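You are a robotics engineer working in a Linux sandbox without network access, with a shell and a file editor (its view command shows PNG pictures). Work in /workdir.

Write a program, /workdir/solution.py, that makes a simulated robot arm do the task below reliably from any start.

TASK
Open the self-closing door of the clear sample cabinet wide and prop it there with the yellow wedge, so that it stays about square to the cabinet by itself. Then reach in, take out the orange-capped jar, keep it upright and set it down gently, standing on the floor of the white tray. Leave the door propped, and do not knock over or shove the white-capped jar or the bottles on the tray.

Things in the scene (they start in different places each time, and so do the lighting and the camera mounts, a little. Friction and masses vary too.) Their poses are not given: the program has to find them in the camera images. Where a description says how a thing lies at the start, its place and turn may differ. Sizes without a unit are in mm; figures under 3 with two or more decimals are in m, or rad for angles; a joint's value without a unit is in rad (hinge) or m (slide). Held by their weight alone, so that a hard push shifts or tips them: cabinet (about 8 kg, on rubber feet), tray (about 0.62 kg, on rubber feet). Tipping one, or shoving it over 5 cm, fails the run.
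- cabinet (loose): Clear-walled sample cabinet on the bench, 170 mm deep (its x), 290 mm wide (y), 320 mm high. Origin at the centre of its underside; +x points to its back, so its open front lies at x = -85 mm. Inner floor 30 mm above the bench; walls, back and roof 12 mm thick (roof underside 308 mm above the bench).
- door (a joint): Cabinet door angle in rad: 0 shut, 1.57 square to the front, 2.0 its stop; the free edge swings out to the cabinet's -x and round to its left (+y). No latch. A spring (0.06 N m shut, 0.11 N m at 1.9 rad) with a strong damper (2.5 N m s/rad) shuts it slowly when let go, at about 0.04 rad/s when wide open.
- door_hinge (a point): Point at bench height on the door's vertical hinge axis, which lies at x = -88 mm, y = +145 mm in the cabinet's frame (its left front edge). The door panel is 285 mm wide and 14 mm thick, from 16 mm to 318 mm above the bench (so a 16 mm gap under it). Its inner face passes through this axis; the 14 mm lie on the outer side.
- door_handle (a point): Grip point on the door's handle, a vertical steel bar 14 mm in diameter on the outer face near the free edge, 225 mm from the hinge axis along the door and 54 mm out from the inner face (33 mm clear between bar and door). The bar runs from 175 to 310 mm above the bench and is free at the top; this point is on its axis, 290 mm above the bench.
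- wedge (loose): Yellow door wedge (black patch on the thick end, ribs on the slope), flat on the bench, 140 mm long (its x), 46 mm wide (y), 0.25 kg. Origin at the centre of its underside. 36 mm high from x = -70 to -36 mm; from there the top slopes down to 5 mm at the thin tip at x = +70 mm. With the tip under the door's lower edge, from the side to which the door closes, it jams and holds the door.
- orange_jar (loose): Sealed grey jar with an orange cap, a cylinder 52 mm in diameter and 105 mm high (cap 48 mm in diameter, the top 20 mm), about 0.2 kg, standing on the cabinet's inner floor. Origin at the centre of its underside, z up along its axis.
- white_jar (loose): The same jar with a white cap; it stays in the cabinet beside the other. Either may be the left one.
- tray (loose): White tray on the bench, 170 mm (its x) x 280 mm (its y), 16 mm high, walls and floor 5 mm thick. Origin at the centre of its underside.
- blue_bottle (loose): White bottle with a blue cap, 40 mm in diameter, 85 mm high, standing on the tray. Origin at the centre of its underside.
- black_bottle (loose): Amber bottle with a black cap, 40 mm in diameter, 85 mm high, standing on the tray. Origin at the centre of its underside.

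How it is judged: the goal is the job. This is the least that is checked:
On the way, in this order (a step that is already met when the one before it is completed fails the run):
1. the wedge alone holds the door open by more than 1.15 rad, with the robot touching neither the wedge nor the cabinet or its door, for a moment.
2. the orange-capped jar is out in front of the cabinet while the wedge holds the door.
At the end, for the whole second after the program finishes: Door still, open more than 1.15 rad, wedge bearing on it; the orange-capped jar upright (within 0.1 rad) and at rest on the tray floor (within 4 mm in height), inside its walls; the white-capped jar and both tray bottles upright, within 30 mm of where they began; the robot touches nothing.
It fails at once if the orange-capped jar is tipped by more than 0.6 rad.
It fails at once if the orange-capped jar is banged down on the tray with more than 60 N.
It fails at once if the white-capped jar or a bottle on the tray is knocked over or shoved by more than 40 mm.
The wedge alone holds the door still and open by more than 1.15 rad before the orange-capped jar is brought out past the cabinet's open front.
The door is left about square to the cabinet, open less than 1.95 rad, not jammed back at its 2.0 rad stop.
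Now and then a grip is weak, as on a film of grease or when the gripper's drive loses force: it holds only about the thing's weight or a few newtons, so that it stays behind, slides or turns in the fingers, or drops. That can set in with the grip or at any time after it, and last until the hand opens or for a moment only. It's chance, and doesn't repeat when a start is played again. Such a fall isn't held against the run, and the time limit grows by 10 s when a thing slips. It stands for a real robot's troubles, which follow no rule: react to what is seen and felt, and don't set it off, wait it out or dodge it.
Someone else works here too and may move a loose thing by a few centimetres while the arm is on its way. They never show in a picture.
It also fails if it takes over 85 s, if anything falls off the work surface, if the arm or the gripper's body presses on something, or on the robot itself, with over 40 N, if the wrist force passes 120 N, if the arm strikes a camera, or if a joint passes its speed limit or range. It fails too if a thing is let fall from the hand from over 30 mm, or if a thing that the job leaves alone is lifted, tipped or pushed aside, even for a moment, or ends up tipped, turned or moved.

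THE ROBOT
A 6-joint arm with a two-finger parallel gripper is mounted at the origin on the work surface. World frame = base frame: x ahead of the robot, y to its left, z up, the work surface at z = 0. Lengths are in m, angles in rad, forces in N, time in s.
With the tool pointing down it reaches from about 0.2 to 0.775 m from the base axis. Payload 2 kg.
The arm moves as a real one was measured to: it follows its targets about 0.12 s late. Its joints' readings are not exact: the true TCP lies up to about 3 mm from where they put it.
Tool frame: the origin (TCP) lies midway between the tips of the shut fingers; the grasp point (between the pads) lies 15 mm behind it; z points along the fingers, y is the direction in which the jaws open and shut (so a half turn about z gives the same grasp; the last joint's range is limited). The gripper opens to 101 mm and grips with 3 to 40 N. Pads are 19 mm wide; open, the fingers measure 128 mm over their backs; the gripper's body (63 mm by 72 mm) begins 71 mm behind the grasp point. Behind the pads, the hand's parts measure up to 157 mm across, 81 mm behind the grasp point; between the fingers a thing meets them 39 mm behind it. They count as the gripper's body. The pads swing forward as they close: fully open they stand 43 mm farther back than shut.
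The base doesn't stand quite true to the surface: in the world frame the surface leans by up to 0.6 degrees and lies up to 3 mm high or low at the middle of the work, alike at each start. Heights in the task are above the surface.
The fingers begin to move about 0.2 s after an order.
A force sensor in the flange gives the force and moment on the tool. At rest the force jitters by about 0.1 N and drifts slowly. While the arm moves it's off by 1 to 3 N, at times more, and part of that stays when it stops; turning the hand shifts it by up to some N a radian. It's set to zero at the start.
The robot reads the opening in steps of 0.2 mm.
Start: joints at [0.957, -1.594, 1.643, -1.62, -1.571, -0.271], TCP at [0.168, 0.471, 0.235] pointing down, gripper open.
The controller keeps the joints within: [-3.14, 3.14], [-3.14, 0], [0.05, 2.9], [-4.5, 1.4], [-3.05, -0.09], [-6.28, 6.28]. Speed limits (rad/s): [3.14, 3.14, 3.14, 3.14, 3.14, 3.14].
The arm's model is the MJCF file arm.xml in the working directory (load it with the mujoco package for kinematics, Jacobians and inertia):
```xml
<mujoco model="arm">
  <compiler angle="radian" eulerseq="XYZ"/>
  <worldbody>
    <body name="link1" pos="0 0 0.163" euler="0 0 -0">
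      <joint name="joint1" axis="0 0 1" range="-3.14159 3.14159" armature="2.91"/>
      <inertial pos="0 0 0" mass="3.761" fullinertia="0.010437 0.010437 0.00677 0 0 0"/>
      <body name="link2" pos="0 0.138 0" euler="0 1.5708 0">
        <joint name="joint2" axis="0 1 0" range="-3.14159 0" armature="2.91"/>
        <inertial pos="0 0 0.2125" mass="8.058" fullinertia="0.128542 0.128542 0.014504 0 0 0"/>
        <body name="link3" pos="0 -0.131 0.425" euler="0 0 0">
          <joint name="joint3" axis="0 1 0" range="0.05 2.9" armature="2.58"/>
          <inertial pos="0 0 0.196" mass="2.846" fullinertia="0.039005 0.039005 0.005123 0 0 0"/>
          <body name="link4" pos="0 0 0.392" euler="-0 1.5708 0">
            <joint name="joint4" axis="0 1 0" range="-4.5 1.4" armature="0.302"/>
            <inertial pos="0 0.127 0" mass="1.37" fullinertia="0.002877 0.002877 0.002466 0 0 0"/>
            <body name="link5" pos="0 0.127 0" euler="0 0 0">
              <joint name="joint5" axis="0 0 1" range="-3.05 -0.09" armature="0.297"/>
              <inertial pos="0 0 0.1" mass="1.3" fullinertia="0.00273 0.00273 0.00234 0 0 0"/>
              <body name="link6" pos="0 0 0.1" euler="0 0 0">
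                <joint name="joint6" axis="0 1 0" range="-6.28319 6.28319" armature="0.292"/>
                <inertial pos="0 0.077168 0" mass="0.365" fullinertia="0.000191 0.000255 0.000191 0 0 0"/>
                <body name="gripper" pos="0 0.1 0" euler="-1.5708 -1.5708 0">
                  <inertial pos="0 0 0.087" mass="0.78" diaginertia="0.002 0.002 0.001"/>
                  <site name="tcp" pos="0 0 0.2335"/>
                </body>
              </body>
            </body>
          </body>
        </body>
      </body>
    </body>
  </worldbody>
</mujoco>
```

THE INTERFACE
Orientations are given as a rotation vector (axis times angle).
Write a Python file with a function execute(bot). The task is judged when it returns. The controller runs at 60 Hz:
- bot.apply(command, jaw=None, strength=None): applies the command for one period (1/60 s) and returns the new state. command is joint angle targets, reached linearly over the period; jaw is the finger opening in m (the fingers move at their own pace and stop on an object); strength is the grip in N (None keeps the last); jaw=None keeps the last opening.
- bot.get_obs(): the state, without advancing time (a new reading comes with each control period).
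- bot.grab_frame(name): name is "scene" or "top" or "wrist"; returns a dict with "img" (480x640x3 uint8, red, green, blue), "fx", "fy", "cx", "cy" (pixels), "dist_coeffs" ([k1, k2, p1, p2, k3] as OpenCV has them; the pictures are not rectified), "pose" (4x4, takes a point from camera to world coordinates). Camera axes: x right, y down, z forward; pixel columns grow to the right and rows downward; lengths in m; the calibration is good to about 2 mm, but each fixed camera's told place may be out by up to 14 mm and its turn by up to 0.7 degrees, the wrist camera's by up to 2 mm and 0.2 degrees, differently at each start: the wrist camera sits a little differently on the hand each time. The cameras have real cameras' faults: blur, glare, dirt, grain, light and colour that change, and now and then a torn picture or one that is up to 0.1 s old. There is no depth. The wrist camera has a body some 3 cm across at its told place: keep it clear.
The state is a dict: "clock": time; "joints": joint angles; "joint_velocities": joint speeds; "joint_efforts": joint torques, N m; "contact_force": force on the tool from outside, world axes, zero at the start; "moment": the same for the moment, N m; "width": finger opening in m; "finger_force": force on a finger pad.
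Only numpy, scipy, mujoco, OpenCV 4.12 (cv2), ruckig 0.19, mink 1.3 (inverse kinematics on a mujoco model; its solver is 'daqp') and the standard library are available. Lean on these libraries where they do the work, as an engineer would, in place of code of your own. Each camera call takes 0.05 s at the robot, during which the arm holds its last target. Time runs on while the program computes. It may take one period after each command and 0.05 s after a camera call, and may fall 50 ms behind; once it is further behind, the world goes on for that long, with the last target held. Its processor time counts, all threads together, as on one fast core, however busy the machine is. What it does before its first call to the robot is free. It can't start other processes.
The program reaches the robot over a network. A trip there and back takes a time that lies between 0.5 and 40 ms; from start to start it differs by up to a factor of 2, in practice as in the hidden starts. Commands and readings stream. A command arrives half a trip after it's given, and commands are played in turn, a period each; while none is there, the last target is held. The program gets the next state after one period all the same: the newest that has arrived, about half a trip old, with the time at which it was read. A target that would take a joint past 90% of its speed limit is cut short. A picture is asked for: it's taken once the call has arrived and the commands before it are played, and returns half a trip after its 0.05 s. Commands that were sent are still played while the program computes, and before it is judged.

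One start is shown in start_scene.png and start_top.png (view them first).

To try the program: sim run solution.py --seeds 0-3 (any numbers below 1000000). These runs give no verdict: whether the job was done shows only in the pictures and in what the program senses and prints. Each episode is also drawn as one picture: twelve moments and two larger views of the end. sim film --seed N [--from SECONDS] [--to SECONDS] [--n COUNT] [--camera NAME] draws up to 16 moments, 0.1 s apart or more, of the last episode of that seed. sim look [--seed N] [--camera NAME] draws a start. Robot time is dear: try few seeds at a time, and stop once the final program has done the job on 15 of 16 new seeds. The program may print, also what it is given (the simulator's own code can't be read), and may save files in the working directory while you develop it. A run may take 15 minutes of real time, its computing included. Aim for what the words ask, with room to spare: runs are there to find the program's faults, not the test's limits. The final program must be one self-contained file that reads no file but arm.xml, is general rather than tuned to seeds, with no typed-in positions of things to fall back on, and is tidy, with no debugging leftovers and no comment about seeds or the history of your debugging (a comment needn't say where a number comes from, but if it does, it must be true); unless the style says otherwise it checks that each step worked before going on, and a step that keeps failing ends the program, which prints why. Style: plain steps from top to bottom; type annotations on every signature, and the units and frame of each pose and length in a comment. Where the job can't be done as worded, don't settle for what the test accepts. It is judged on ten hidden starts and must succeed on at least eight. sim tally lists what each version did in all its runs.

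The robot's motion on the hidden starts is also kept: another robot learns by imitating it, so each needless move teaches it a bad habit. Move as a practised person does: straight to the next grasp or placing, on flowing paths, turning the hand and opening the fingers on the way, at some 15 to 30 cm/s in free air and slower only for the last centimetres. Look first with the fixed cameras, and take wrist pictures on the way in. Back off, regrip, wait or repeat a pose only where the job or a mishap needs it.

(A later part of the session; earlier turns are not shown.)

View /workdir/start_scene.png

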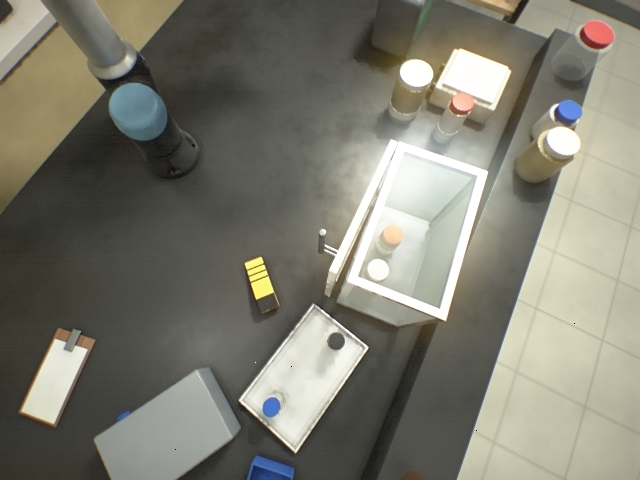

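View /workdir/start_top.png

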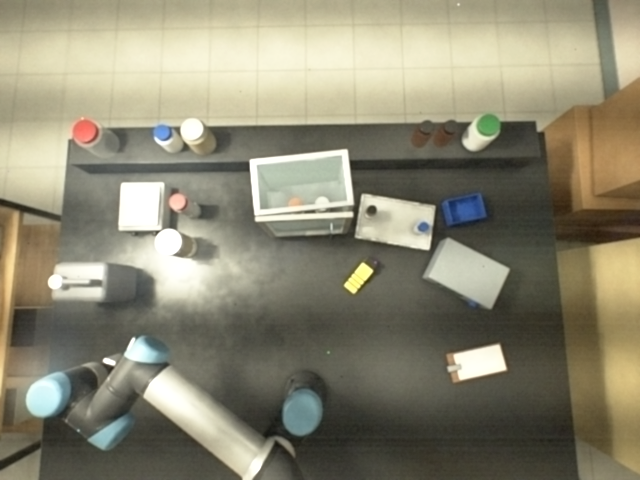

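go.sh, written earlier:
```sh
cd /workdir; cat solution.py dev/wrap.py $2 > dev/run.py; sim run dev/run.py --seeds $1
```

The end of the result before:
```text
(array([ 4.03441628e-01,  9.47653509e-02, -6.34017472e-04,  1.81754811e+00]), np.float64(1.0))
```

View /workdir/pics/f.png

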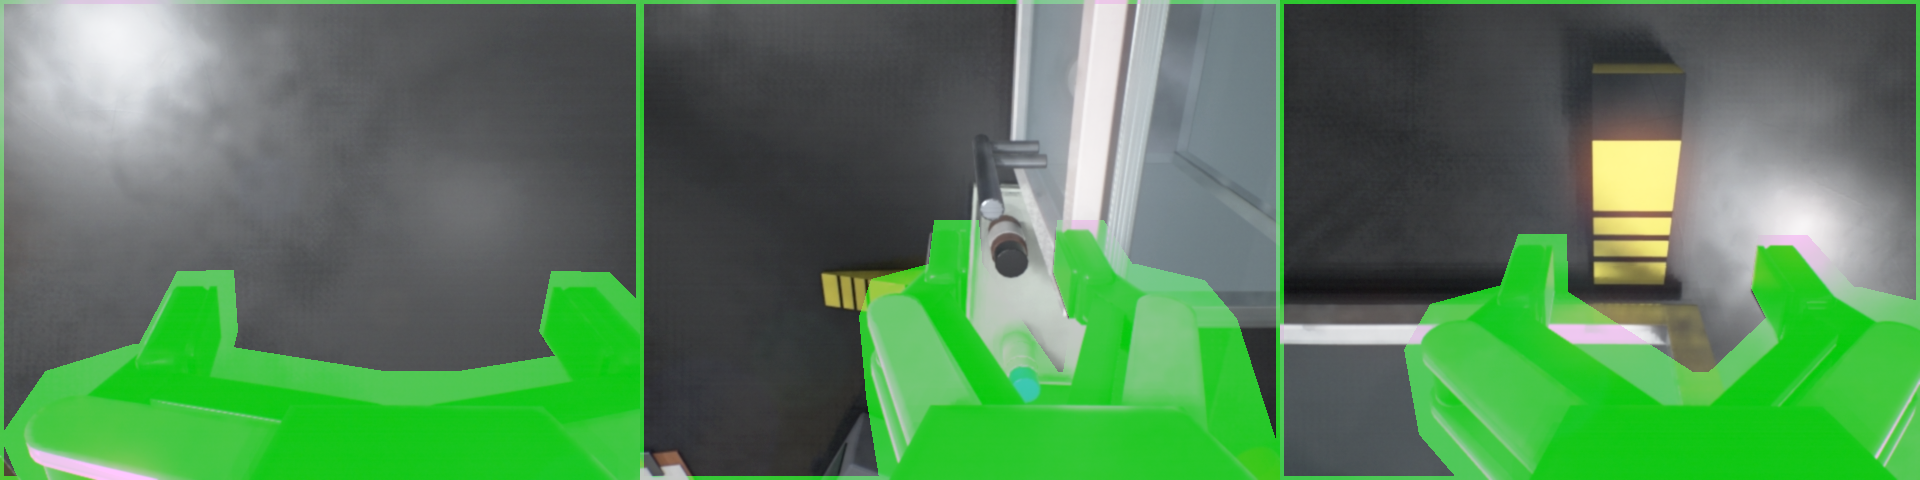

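```bash
cd /workdir; sh dev/go.sh 1-3
```

```text
seed 1: ran (31.46 s, 0.12 s of it while the program computed)
  peaks (forces smoothed over 0.04 s; joint_speed as a share of its limit): {'wrist_N': 14.72, 'joint_speed': 0.57}
  printed:
      0.0 find_cabinet scene [ 0.709  0.08  -0.005 -0.005  0.036] 0.97 127ms
      3.0 find_cabinet_closely wrist [ 0.703  0.083 -0.002 -0.002  0.001] 0.72 16ms
      5.0 grip True w=0.0130 ff=17.9 [0.561 0.003 0.28  1.569 0.   ]
      8.2 find_roof scene [ 0.709  0.08  -0.006 -0.006] 0.90 3ms
      8.2 find_roof top [ 0.694  0.098 -0.002  0.001] 0.94 2ms
      8.2 find_wedge scene [ 0.444 -0.232  0.     3.154] 1.00 19ms
     12.0 find_wedge_closely wrist [ 0.444 -0.231  0.001  3.154] 1.00 13ms
     13.5 find_wedge_closely wrist [ 0.497 -0.232  0.     3.234] 0.10 11ms
     14.1 grip True w=0.0453 ff=35.2 [ 0.489 -0.23   0.003  0.012  0.   ]
     16.6 touch_down 0.00039277175728028545 w=0.0453 ff=36.2 [ 0.39   0.085  0.002 -1.46   0.   ]
     18.4 find_door scene [1.573] 0.84 7ms
     18.4 find_jar scene [0.677 0.032 0.028] 0.62 3ms
     20.9 find_door scene [1.567] 1.00 11ms
     20.9 find_jar wrist [0.685 0.029 0.025] 1.00 3ms
     20.9 find_jar wrist [0.681 0.112 0.028] 0.80 3ms
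     22.7 find_jar wrist [0.683 0.029 0.027] 1.00 3ms
     23.2 grip True w=0.0510 ff=25.4 [ 0.699  0.029  0.089 -3.143  0.679]
     23.2 find_tray scene [ 0.639 -0.235 -0.    -0.048  0.622 -0.319  0.    -0.     0.6   -0.152 -0.     0.   ] 0.95 37ms
     26.1 find_tray scene [ 0.639 -0.235 -0.    -0.047  0.622 -0.319 -0.    -0.     0.6   -0.153  0.    -0.   ] 0.75 32ms
     28.5 touch_down 0.0024180490537341615 w=0.0510 ff=25.8 [ 0.633 -0.236  0.066 -3.189  0.679]
    data/log_489124.pkl
seed 2: ran (32.03 s, 0.12 s of it while the program computed)
  peaks (forces smoothed over 0.04 s; joint_speed as a share of its limit): {'wrist_N': 15.23, 'joint_speed': 0.55}; upsets: ['wedge was moved 19 mm at 11.1 s']
  printed:
      0.0 find_cabinet scene [ 0.697  0.175 -0.001 -0.109  0.016] 0.88 121ms
      2.7 find_cabinet_closely wrist [ 0.7    0.173 -0.    -0.111 -0.001] 0.78 17ms
      4.7 grip True w=0.0130 ff=18.3 [0.55  0.109 0.282 1.46  0.   ]
      7.9 find_roof scene [ 0.696  0.174  0.001 -0.109] 0.83 1ms
      7.9 find_roof top [ 0.715  0.175  0.002 -0.109] 0.99 3ms
      7.9 find_wedge scene [ 0.465 -0.115  0.     3.546] 1.00 19ms
     11.7 find_wedge_closely wrist [ 0.479 -0.13   0.     3.527] 0.93 15ms
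     13.3 find_wedge_closely wrist [ 0.523 -0.114  0.001  3.585] 0.24 15ms
     13.8 grip True w=0.0453 ff=35.7 [ 0.521 -0.113  0.003  0.385  0.   ]
     16.8 touch_down -0.00031344684416210154 w=0.0453 ff=36.9 [ 0.389  0.208  0.002 -1.565  0.   ]
     18.6 find_door scene [1.579] 0.83 7ms
     18.6 find_jar scene [0.656 0.104 0.03 ] 0.29 1ms
     21.1 find_door scene [1.57] 0.86 9ms
     21.1 find_jar wrist [0.662 0.121 0.027] 1.00 3ms
     21.1 find_jar wrist [0.67  0.207 0.03 ] 0.56 3ms
     22.9 find_jar wrist [0.661 0.121 0.028] 0.89 4ms
     23.4 grip True w=0.0510 ff=25.4 [ 0.675  0.119  0.09  -3.253  0.62 ]
     23.4 find_tray scene [ 0.627 -0.268 -0.    -0.061  0.626 -0.347 -0.     0.     0.674 -0.186  0.    -0.   ] 0.90 43ms
     26.8 find_tray scene [ 0.627 -0.269 -0.    -0.061  0.626 -0.347 -0.     0.     0.674 -0.186  0.    -0.   ] 0.90 36ms
     29.1 touch_down 0.0030836867202392454 w=0.0510 ff=26.0 [ 0.62  -0.265  0.068 -3.203  0.62 ]
    data/log_489068.pkl
seed 3: ran (31.17 s, 0.18 s of it while the program computed)
  peaks (forces smoothed over 0.04 s; joint_speed as a share of its limit): {'wrist_N': 17.38, 'joint_speed': 0.42}; upsets: ['wedge was moved 25 mm at 10.6 s']
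  printed:
      0.0 find_cabinet scene [ 0.677  0.115 -0.008  0.025  0.041] 1.00 122ms
      2.9 find_cabinet_closely wrist [ 0.676  0.115 -0.001  0.018 -0.001] 0.80 18ms
      4.8 grip True w=0.0130 ff=18.2 [0.536 0.032 0.281 1.589 0.   ]
      8.0 find_roof scene [ 0.677  0.115 -0.008  0.025] 1.00 2ms
      8.0 find_roof top [0.682 0.109 0.001 0.013] 0.66 3ms
      8.0 find_wedge scene [ 0.402 -0.179  0.     2.253] 1.00 19ms
     11.7 find_wedge_closely wrist [ 0.391 -0.157  0.001  2.234] 1.00 15ms
     13.2 find_wedge_closely wrist [ 0.421 -0.2    0.001  2.335] 0.17 11ms
     13.7 grip True w=0.0453 ff=33.9 [ 0.419 -0.192  0.003 -0.907  0.   ]
     16.1 touch_down -0.0003340811303407191 w=0.0453 ff=36.3 [ 0.361  0.113  0.002 -1.453  0.   ]
     17.9 find_door scene [1.568] 0.79 9ms
     17.9 find_jar scene [0.652 0.024 0.029] 0.32 1ms
     20.4 find_door scene [1.568] 0.95 11ms
     20.4 find_jar wrist [0.654 0.053 0.027] 1.00 4ms
     20.4 find_jar wrist [0.628 0.141 0.031] 0.86 5ms
     22.2 find_jar wrist [0.654 0.053 0.028] 1.00 3ms
     22.7 grip True w=0.0510 ff=25.8 [ 0.668  0.054  0.091 -3.123  0.657]
     22.7 find_tray scene [ 0.6   -0.282  0.001 -0.194  0.627 -0.384 -0.    -0.     0.628 -0.197 -0.    -0.   ] 1.00 37ms
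     25.9 find_tray scene [ 0.6   -0.282  0.001 -0.194  0.628 -0.385 -0.     0.     0.628 -0.197 -0.    -0.   ] 1.00 34ms
     28.2 touch_down 0.0028935344120388784 w=0.0510 ff=26.2 [ 0.594 -0.284  0.069 -3.336  0.657]
    data/log_488504.pkl
seed 1 drawn, picture: /workdir/pics/film_24_1.png
seed 2 drawn, picture: /workdir/pics/film_24_2.png
seed 3 drawn, picture: /workdir/pics/film_24_3.png
3 run
```

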